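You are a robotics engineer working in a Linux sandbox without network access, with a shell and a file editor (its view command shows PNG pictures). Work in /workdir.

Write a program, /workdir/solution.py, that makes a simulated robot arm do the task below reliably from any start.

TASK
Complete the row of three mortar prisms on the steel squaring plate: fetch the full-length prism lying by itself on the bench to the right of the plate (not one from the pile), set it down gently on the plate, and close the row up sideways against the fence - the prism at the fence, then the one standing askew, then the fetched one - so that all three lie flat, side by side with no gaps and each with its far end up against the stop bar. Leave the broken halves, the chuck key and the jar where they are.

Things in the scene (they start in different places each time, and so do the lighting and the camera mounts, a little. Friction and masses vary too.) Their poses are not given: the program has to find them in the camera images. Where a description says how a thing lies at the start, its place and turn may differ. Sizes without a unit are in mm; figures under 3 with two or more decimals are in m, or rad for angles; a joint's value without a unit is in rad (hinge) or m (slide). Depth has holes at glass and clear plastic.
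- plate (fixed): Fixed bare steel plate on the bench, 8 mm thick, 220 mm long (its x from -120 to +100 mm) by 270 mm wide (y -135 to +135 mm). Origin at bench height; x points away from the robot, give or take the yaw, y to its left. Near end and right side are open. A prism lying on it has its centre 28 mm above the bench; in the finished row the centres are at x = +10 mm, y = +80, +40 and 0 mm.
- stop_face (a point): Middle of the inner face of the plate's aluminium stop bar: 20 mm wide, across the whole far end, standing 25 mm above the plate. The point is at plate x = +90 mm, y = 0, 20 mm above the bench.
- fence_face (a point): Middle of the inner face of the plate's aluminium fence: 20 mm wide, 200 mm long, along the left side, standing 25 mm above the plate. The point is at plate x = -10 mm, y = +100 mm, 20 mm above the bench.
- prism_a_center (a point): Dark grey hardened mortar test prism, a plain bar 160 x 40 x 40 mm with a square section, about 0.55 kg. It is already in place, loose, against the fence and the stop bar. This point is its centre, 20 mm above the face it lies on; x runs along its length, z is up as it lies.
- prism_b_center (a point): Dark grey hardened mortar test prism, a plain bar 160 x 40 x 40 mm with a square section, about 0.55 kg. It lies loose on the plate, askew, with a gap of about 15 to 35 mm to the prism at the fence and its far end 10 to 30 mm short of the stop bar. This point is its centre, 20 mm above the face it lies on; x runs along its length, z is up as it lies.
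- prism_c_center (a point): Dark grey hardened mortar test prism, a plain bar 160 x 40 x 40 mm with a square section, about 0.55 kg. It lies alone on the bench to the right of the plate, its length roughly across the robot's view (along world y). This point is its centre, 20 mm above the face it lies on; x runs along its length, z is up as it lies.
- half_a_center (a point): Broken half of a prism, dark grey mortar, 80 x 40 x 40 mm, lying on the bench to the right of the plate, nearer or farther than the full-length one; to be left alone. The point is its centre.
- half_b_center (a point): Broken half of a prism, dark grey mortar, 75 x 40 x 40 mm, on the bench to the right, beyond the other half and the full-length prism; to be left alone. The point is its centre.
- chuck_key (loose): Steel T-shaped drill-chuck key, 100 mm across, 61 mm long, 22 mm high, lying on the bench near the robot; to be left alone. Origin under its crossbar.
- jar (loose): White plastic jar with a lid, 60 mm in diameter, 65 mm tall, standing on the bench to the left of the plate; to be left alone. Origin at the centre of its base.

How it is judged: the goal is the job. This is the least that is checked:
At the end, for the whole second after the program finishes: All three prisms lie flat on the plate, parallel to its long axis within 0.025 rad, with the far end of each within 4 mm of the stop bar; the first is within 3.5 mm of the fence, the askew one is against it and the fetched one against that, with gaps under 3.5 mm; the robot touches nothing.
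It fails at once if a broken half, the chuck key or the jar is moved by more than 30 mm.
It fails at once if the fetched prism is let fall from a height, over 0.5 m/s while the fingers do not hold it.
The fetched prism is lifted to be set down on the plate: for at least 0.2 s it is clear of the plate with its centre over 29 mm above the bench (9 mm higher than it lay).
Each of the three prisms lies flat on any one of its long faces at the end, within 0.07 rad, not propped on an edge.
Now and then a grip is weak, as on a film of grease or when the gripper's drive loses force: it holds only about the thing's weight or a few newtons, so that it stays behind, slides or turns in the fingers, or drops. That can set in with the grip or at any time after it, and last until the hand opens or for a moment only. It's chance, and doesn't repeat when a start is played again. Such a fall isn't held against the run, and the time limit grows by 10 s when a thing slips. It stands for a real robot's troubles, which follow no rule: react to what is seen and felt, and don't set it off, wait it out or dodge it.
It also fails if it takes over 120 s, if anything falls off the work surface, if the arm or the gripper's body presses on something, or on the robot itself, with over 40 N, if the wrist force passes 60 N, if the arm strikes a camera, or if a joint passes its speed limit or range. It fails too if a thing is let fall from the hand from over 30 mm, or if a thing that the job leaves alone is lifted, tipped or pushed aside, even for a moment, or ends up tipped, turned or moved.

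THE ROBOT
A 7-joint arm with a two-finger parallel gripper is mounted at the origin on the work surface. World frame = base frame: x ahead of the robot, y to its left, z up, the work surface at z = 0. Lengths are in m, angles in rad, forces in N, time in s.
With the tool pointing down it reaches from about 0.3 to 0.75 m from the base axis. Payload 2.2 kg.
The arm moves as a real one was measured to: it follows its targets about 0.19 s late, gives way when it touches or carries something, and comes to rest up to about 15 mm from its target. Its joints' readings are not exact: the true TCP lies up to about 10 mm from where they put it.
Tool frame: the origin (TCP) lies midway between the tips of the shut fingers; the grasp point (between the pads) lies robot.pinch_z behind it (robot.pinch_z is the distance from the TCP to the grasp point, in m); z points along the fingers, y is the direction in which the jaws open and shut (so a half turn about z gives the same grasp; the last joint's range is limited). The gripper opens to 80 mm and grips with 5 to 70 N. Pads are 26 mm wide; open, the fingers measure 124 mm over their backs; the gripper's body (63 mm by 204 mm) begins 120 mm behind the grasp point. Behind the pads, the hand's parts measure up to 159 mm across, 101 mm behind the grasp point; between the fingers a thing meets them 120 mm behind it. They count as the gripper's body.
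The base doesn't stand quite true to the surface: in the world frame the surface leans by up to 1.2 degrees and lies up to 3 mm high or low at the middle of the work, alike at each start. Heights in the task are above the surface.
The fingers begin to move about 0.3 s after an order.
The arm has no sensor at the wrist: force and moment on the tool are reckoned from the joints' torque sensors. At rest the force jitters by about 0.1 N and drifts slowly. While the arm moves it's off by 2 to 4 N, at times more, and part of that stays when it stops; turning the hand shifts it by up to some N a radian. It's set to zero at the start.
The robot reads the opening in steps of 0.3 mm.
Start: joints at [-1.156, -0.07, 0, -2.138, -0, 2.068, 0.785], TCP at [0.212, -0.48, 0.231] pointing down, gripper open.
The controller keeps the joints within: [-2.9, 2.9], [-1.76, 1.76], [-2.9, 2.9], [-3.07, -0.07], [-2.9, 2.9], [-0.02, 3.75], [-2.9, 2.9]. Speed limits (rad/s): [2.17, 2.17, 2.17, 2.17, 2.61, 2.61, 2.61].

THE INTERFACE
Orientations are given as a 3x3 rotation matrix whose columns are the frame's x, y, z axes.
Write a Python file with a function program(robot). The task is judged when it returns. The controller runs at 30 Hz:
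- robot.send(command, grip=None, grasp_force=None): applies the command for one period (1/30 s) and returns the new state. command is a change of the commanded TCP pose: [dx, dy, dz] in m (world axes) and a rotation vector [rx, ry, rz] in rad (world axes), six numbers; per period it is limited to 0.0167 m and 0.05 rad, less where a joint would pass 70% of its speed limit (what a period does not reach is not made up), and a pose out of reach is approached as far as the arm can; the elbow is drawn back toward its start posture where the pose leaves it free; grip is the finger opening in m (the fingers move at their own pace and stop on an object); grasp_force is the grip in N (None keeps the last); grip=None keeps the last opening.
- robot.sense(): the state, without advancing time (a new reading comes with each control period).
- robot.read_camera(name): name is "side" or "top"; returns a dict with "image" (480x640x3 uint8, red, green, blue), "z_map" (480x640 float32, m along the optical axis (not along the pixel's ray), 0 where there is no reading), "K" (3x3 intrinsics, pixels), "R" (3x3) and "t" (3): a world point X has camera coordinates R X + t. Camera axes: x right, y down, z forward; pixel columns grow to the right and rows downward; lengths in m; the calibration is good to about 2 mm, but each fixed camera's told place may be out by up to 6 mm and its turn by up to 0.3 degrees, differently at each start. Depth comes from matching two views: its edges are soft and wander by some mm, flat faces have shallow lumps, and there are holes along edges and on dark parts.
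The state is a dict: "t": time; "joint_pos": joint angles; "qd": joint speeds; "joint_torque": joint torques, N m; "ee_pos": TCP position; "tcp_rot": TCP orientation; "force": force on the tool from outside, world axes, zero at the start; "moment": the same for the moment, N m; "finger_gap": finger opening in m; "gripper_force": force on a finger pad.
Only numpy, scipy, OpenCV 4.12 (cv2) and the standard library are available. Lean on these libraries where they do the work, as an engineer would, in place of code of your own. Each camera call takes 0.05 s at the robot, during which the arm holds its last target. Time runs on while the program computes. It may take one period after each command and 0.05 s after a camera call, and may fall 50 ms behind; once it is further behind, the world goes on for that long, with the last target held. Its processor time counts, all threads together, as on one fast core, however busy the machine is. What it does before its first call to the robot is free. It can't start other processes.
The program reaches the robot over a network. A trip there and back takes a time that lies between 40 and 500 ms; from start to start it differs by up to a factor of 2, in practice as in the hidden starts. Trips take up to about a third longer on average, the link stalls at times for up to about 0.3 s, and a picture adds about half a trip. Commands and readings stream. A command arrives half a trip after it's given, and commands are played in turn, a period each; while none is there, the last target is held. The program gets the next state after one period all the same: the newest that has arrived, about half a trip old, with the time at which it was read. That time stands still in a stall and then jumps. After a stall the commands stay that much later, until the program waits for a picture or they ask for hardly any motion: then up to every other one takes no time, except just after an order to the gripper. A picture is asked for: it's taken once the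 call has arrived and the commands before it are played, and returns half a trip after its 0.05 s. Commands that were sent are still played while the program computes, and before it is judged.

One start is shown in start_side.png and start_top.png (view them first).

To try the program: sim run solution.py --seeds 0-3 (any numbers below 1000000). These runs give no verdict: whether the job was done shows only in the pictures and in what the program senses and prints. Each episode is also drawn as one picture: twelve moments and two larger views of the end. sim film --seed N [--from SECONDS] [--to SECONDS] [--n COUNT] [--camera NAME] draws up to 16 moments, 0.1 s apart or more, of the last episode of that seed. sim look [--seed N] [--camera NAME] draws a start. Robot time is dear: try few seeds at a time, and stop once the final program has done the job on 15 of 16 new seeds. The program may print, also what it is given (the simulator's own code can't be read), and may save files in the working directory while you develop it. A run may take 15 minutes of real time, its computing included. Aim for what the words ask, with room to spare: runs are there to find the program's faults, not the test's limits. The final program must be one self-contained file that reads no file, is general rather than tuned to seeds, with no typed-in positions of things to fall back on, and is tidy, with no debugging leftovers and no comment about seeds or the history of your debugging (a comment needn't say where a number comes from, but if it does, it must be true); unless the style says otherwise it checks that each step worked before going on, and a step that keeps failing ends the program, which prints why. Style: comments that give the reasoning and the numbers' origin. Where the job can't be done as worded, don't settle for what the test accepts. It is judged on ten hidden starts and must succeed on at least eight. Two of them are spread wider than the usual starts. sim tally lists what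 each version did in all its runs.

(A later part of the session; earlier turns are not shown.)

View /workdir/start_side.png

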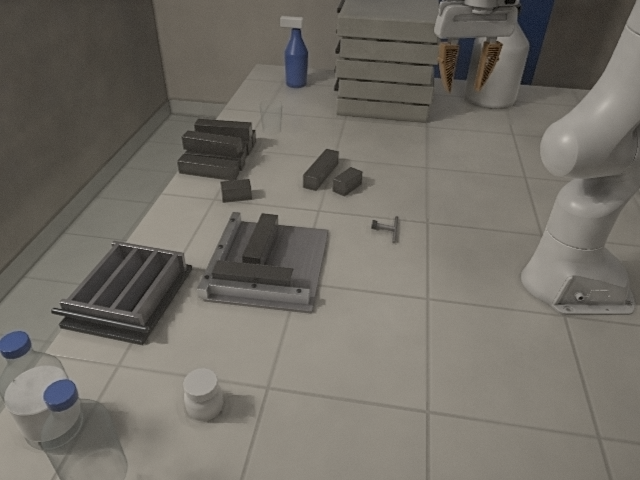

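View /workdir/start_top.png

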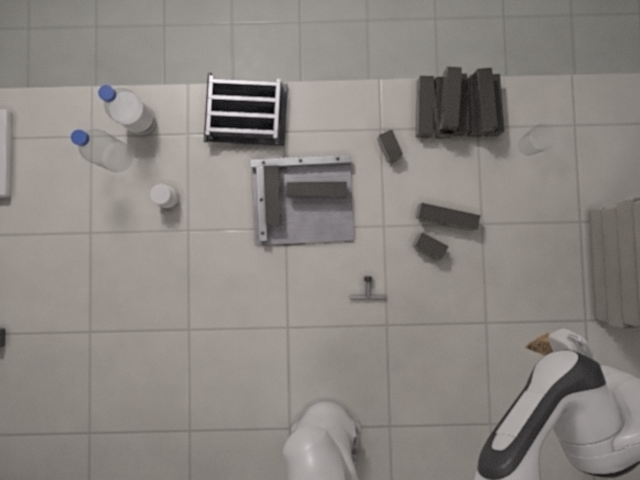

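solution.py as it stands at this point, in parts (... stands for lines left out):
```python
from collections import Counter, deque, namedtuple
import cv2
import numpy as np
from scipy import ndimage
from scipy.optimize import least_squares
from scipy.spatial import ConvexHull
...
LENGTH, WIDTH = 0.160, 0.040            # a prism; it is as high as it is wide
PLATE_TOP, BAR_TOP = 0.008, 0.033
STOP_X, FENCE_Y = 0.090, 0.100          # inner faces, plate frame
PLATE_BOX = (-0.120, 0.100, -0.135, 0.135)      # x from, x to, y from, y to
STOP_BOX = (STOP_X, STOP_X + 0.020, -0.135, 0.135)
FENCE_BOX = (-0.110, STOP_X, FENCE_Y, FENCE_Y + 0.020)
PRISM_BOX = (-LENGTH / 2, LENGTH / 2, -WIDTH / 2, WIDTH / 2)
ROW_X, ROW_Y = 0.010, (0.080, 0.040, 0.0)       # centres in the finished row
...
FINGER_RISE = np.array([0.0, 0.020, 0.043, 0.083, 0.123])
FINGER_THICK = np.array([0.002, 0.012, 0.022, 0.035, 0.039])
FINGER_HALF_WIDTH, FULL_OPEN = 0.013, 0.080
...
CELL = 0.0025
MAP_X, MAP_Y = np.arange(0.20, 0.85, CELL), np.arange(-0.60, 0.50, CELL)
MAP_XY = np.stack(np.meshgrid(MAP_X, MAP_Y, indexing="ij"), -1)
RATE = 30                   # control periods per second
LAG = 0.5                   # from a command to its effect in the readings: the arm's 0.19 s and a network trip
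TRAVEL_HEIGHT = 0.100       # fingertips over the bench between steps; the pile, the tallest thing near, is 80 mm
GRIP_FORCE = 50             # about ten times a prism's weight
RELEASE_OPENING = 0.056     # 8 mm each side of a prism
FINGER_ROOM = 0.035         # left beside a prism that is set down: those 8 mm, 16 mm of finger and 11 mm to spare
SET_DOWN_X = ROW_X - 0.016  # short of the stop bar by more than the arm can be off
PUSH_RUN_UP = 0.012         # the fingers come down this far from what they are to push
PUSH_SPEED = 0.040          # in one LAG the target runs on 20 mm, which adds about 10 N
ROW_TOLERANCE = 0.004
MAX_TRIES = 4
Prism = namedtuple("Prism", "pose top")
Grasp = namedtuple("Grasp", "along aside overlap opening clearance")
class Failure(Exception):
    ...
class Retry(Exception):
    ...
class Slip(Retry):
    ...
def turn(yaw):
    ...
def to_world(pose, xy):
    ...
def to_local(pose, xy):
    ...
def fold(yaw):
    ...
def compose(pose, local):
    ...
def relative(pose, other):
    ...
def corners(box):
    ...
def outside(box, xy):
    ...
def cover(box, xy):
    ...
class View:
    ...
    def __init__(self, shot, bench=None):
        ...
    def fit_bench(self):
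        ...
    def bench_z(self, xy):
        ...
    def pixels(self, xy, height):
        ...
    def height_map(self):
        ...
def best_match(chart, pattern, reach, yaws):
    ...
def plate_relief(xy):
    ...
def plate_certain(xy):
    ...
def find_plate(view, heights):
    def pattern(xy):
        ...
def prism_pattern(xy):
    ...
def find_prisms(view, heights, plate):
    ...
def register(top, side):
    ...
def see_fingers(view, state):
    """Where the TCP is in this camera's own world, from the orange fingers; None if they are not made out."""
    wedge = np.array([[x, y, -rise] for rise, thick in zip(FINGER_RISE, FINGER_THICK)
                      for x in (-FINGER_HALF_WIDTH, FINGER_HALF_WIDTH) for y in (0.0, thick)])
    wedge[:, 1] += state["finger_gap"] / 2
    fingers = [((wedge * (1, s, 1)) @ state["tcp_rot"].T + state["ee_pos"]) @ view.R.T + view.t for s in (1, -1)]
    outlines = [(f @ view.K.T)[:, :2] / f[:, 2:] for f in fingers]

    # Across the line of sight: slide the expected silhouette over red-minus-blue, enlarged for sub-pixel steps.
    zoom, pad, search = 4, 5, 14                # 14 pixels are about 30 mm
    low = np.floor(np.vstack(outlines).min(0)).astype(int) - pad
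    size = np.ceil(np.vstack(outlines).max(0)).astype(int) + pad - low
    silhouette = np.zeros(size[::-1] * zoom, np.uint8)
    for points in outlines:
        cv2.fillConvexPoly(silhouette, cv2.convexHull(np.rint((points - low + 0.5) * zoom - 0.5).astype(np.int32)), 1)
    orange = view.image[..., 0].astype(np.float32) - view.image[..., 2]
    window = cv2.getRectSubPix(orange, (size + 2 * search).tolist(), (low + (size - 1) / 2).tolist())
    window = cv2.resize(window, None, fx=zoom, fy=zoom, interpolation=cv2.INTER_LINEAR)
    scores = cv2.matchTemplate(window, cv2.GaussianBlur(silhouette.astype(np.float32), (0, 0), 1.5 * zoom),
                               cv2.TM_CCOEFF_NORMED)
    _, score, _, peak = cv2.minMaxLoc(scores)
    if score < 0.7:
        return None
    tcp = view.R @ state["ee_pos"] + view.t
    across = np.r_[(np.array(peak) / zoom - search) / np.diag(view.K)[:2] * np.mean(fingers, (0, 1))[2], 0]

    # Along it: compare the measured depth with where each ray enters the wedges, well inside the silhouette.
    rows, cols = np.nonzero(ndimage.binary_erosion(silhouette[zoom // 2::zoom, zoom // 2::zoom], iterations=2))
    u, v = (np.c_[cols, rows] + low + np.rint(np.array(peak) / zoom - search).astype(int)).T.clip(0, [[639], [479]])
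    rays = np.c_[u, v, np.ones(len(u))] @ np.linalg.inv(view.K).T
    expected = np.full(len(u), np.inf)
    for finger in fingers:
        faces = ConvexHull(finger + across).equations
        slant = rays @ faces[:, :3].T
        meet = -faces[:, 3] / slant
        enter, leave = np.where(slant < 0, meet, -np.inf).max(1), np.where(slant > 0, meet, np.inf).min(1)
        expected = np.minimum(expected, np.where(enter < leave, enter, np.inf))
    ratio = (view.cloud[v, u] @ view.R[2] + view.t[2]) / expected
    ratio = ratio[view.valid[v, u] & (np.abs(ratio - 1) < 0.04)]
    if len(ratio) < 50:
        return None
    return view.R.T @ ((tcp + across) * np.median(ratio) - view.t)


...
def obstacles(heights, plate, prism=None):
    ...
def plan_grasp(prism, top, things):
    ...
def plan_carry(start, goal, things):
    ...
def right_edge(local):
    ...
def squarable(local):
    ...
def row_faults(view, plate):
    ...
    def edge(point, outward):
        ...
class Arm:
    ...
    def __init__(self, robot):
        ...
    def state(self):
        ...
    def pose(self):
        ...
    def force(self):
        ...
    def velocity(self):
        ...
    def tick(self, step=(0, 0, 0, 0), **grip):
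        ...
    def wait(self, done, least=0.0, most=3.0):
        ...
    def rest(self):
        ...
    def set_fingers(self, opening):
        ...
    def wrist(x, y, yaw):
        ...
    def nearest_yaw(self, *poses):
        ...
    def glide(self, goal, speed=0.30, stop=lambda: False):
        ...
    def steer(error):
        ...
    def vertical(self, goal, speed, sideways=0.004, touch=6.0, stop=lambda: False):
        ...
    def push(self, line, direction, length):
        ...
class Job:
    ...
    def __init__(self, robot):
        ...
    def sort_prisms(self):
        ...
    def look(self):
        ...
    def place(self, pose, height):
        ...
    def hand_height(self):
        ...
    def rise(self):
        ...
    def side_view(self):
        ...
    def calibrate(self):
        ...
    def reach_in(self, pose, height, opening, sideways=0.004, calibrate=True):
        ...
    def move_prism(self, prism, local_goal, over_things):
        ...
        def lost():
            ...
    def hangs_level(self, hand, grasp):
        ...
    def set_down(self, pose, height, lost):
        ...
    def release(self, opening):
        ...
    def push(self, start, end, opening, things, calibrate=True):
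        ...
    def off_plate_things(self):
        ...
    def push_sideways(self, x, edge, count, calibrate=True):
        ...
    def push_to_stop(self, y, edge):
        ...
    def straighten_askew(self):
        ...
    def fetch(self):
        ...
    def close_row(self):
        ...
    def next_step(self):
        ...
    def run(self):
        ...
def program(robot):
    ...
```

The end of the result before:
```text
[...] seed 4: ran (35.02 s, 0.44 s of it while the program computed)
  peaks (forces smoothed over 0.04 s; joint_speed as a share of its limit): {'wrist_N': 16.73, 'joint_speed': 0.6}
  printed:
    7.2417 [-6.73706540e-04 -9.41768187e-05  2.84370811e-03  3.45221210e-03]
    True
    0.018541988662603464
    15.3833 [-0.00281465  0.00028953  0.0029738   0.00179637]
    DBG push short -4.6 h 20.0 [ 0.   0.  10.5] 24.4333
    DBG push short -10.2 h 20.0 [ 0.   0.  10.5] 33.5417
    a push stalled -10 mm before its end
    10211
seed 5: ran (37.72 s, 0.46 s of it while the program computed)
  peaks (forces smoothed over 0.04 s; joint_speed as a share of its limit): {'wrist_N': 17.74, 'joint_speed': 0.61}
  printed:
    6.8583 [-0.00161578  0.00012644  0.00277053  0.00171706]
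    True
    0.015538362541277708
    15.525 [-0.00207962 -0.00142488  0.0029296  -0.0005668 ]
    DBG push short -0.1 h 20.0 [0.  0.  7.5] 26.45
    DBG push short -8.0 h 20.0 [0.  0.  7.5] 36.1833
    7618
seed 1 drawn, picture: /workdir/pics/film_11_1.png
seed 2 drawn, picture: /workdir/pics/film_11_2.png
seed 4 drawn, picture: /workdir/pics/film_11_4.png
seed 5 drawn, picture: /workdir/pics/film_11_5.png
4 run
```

```bash
cd /workdir; cat > t3.py <<'E'
import pickle
from solution import *
np.set_printoptions(precision=1,suppress=True,linewidth=200)
for k,truth in ((21297,(10.5,-11.1,3.2)),(10759,(.7,-.9,2.7)),(10211,(10.2,4.6,10.5)),(7618,(8,.1,7.5))):
    out,tb,sb,M,pl=pickle.load(open(f'data/k{k}.pkl','rb'))
    for c,s,z in out:
        v=View(c,sb); p=see_fingers(v,s)
        xy=M@np.r_[p[:2],1]; h=p[2]-v.bench_z(p[:2]); sh=(s['ee_pos']-np.r_[xy,h+tb@np.r_[xy,1]])*1000
        sh[:2]=sh[:2]@turn(pl[2]); R=s['tcp_rot']; print(k,round(np.degrees(np.arctan2(R[1,0],R[0,0]))),sh-truth)
E
python3 t3.py
```

View /workdir/pics/film_11_1.png

```text
21297 -77 [-3.2 -0.   9.2]
Traceback (most recent call last):
  File "/workdir/t3.py", line 8, in <module>
    xy=M@np.r_[p[:2],1]; h=p[2]-v.bench_z(p[:2]); sh=(s['ee_pos']-np.r_[xy,h+tb@np.r_[xy,1]])*1000
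               ~^^^^
TypeError: 'NoneType' object is not subscriptable
```

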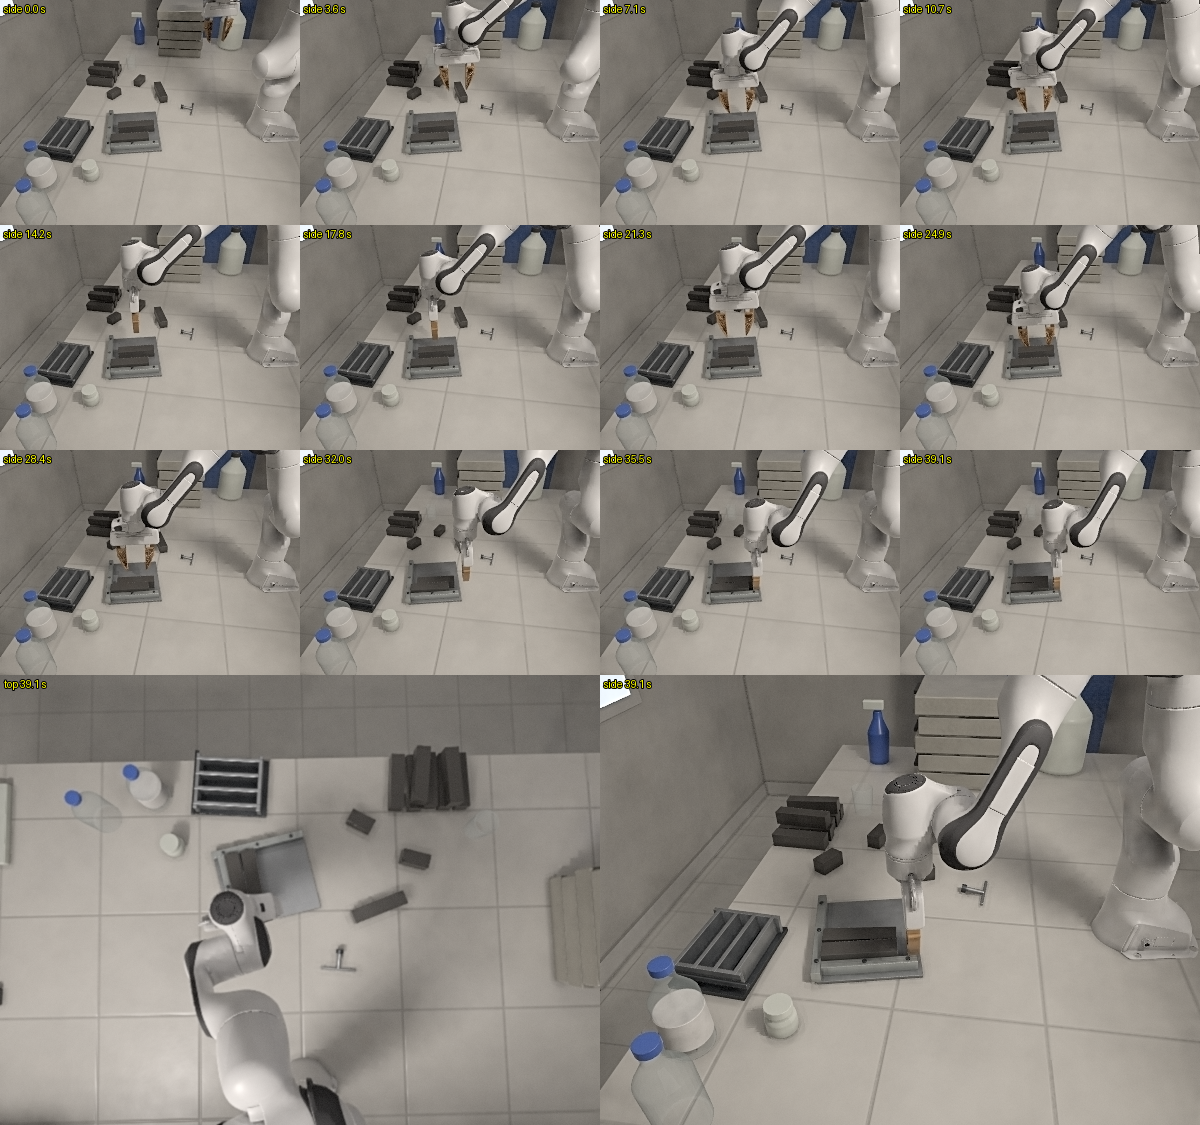

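```bash
cd /workdir; cat > t3.py <<'E'
import pickle
import solution
from solution import *
np.set_printoptions(precision=1,suppress=True,linewidth=200)
ims=[]
for k,truth in ((21297,(10.5,-11.1,3.2)),(10759,(.7,-.9,2.7)),(10211,(10.2,4.6,10.5)),(7618,(8,.1,7.5))):
    out,tb,sb,M,pl=pickle.load(open(f'data/k{k}.pkl','rb'))
    for c,s,z in out:
        v=View(c,sb); p=see_fingers(v,s)
        R=s['tcp_rot']
        tr=np.array(truth)/1000; tr[:2]=turn(pl[2])@tr[:2]; q=s['ee_pos']-tr; h=q[2]-tb@np.r_[q[:2],1]; xy=np.linalg.solve(M[:,:2],q[:2]-M[:,2]); q=np.r_[xy,h+v.bench_z(xy)]
        pr=lambda P:(lambda u:u[:,:2]/u[:,2:])((P@v.R.T+v.t)@v.K.T)
        u=pr(q[None])[0].astype(int)-(50,80)
        im=cv2.convertScaleAbs(cv2.resize(c['image'][u[1]:u[1]+100,u[0]:u[0]+100,::-1],None,fx=5,fy=5,interpolation=cv2.INTER_CUBIC),alpha=1.5)
        for sg in (1,-1):
          for x in (-.013,.013):
            P=np.array([[x,sg*(s['finger_gap']/2+t),-r] for r,t in list(zip(FINGER_RISE,FINGER_THICK))+[(.123,0),(0,0)]])@R.T+q
            cv2.polylines(im,[np.int32((pr(P)-u+.5)*5)],True,(0,255,0),1)
        ims.append(im)
        if p is None: print('none'); continue
        xy=M@np.r_[p[:2],1]; h=p[2]-v.bench_z(p[:2]); sh=(s['ee_pos']-np.r_[xy,h+tb@np.r_[xy,1]])*1000
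        sh[:2]=sh[:2]@turn(pl[2]);  print(k,round(np.degrees(np.arctan2(R[1,0],R[0,0]))),sh-truth, 'cam frame',v.R@(p-q)*1000)
cv2.imwrite('m.png',np.vstack([np.hstack(ims[i::3]) for i in range(3)]))
E
python3 t3.py
```

View /workdir/m.png

```text
21297 -77 [-3.2 -0.   9.2] cam frame [-3.1  7.5  5.3]
none
21297 102 [-3.   0.4  8.9] cam frame [-2.9  7.   5.5]
10759 77 [-3.3  0.3 10.5] cam frame [-3.   7.4  7.5]
10759 -11 [-3.  -0.4 17.1] cam frame [-3.2 13.1 10.9]
10759 77 [-2.5  0.4  7.2] cam frame [-2.2  4.9  5.4]
10211 77 [-0.6 -1.1 13. ] cam frame [-1.1 10.8  7.3]
10211 168 [ 1.1 -1.6 10.3] cam frame [0.3 9.3 4.8]
10211 79 [-1.1 -0.9 10.2] cam frame [-1.5  8.4  5.9]
7618 -96 [-1.  -1.4  7.8] cam frame [-1.3  7.   3.7]
7618 -7 [-0.6 -1.3 12.3] cam frame [-0.8 10.6  6.4]
7618 83 [-1.6  0.4  8.2] cam frame [-1.3  6.2  5.4]
```

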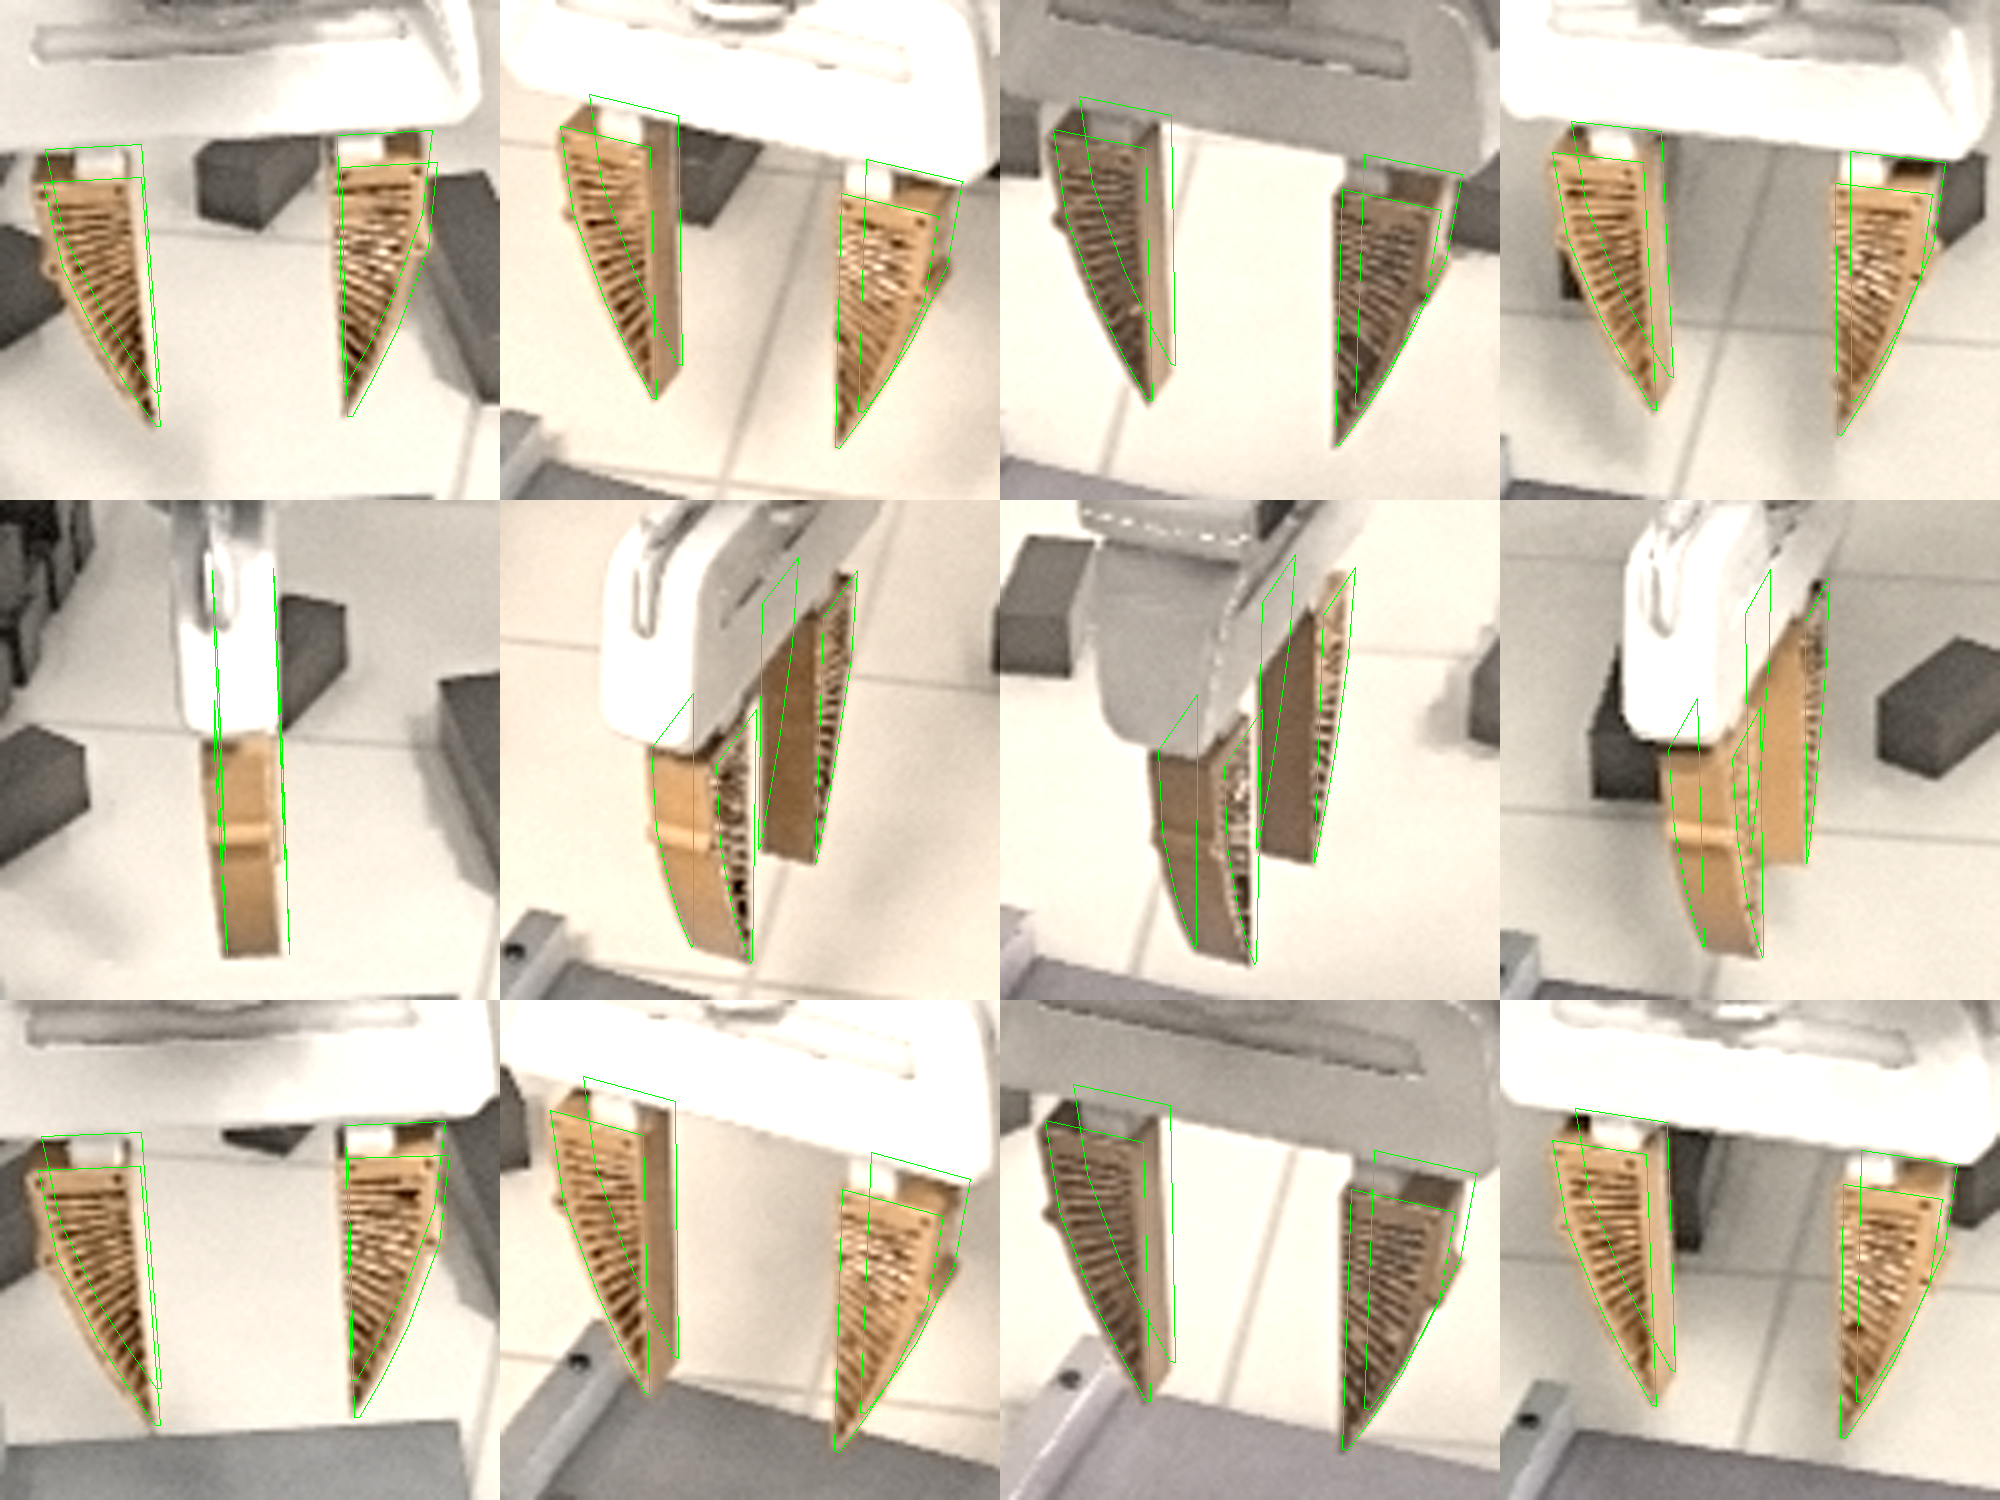

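```bash
cd /workdir; cat > t4.py <<'E'
import pickle,re
src=open('solution.py').read()
def variant(feat,rise,blur):
    s=src.replace("    size = np.ceil(","    low[1] = max(points[8:16].reshape(2, 4, 2)[:, :, 1].T @ (1 - %f, %f) for points in outlines[:1]).max()*0+max((points[12:16,1]*(1-%f)+points[16:20,1]*%f).max() for points in outlines)\n    size = np.ceil("%(rise,rise,rise,rise))
    s=s.replace("view.image[..., 0].astype(np.float32) - view.image[..., 2]",feat).replace("1.5 * zoom","%f*zoom"%blur).replace("    if score < 0.7:","    global SC; SC=score\n    if score<.5:")
    g={}; exec(s,g); return g
import numpy as np
np.set_printoptions(precision=1,suppress=True,linewidth=200)
D=[]
for k,truth in ((21297,(10.5,-11.1,3.2)),(10759,(.7,-.9,2.7)),(10211,(10.2,4.6,10.5)),(7618,(8,.1,7.5))):
    out,tb,sb,M,pl=pickle.load(open(f'data/k{k}.pkl','rb'))
    D+=[(c,s,tb,sb,M,pl,truth) for c,s,z in out]
rb="(view.image[..., 0].astype(np.float32) - view.image[..., 2])"
for feat in (rb, rb+"/(view.grey+20)","np.minimum(%s/(view.grey+20),.4)"%rb,"np.minimum(%s/(view.grey+20),.55)"%rb):
  for rise in (0,.7):
   for blur in (1,1.6):
    g=variant(feat,rise,blur); E=[];S=[]
    for c,s,tb,sb,M,pl,truth in D:
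        v=g['View'](c,sb); p=g['see_fingers'](v,s); S.append(g['SC'])
        if p is None: continue
        xy=M@np.r_[p[:2],1]; h=p[2]-v.bench_z(p[:2]); sh=(s['ee_pos']-np.r_[xy,h+tb@np.r_[xy,1]])*1000
        sh[:2]=sh[:2]@g['turn'](pl[2]); E.append(sh-truth)
    E=np.array(E); print(feat[-25:],rise,blur,len(E),E.mean(0),E.std(0),np.abs(E-E.mean(0)).max(0),round(min(S),2))
E
python3 t4.py
```

```text
32) - view.image[..., 2]) 0 1 12 [-1.4 -2.  -2.6] [1.3 4.9 7.6] [ 2.4  9.5 14.9] 0.72
32) - view.image[..., 2]) 0 1.6 12 [-1.3 -2.1 -2.7] [1.4 5.  7.7] [ 2.8  9.5 14.7] 0.73
32) - view.image[..., 2]) 0.7 1 12 [-1.7 -1.6 -1.2] [1.3 3.  6. ] [ 1.9  5.7 12. ] 0.75
32) - view.image[..., 2]) 0.7 1.6 12 [-1.6 -1.6 -1.1] [1.3 3.  6. ] [ 2.3  5.5 11.3] 0.76
e[..., 2])/(view.grey+20) 0 1 12 [-1.6 -1.4 -1.5] [1.1 3.4 3.3] [1.8 5.3 5.3] 0.94
e[..., 2])/(view.grey+20) 0 1.6 12 [-1.6 -1.4 -1.4] [1.1 3.4 3.6] [1.8 5.5 6.4] 0.94
e[..., 2])/(view.grey+20) 0.7 1 12 [-1.8 -1.2 -0.6] [0.9 2.2 2.7] [1.6 3.7 5.2] 0.92
e[..., 2])/(view.grey+20) 0.7 1.6 12 [-1.8 -1.2 -0.6] [0.8 2.2 3.1] [1.5 4.  6. ] 0.92
., 2])/(view.grey+20),.4) 0 1 12 [-1.7 -1.2 -0.1] [1.1 3.3 3.9] [1.8 5.5 5.9] 0.95
., 2])/(view.grey+20),.4) 0 1.6 12 [-1.7 -1.2  0. ] [1.1 3.3 4.1] [1.8 5.5 6. ] 0.95
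., 2])/(view.grey+20),.4) 0.7 1 12 [-1.9 -1.   0.6] [1.  2.2 3.2] [1.8 3.6 5.5] 0.94
., 2])/(view.grey+20),.4) 0.7 1.6 12 [-1.9 -1.   0.8] [0.9 2.2 3.3] [1.6 3.6 5.8] 0.94
, 2])/(view.grey+20),.55) 0 1 12 [-1.6 -1.4 -1.3] [1.1 3.4 3.5] [1.8 5.3 5.5] 0.94
, 2])/(view.grey+20),.55) 0 1.6 12 [-1.6 -1.4 -1.2] [1.1 3.4 3.8] [1.8 5.5 6.6] 0.94
, 2])/(view.grey+20),.55) 0.7 1 12 [-1.8 -1.2 -0.6] [1.  2.2 2.7] [1.8 3.7 5.2] 0.93
, 2])/(view.grey+20),.55) 0.7 1.6 12 [-1.9 -1.2 -0.4] [0.8 2.2 3.1] [1.5 4.  6.2] 0.93
```

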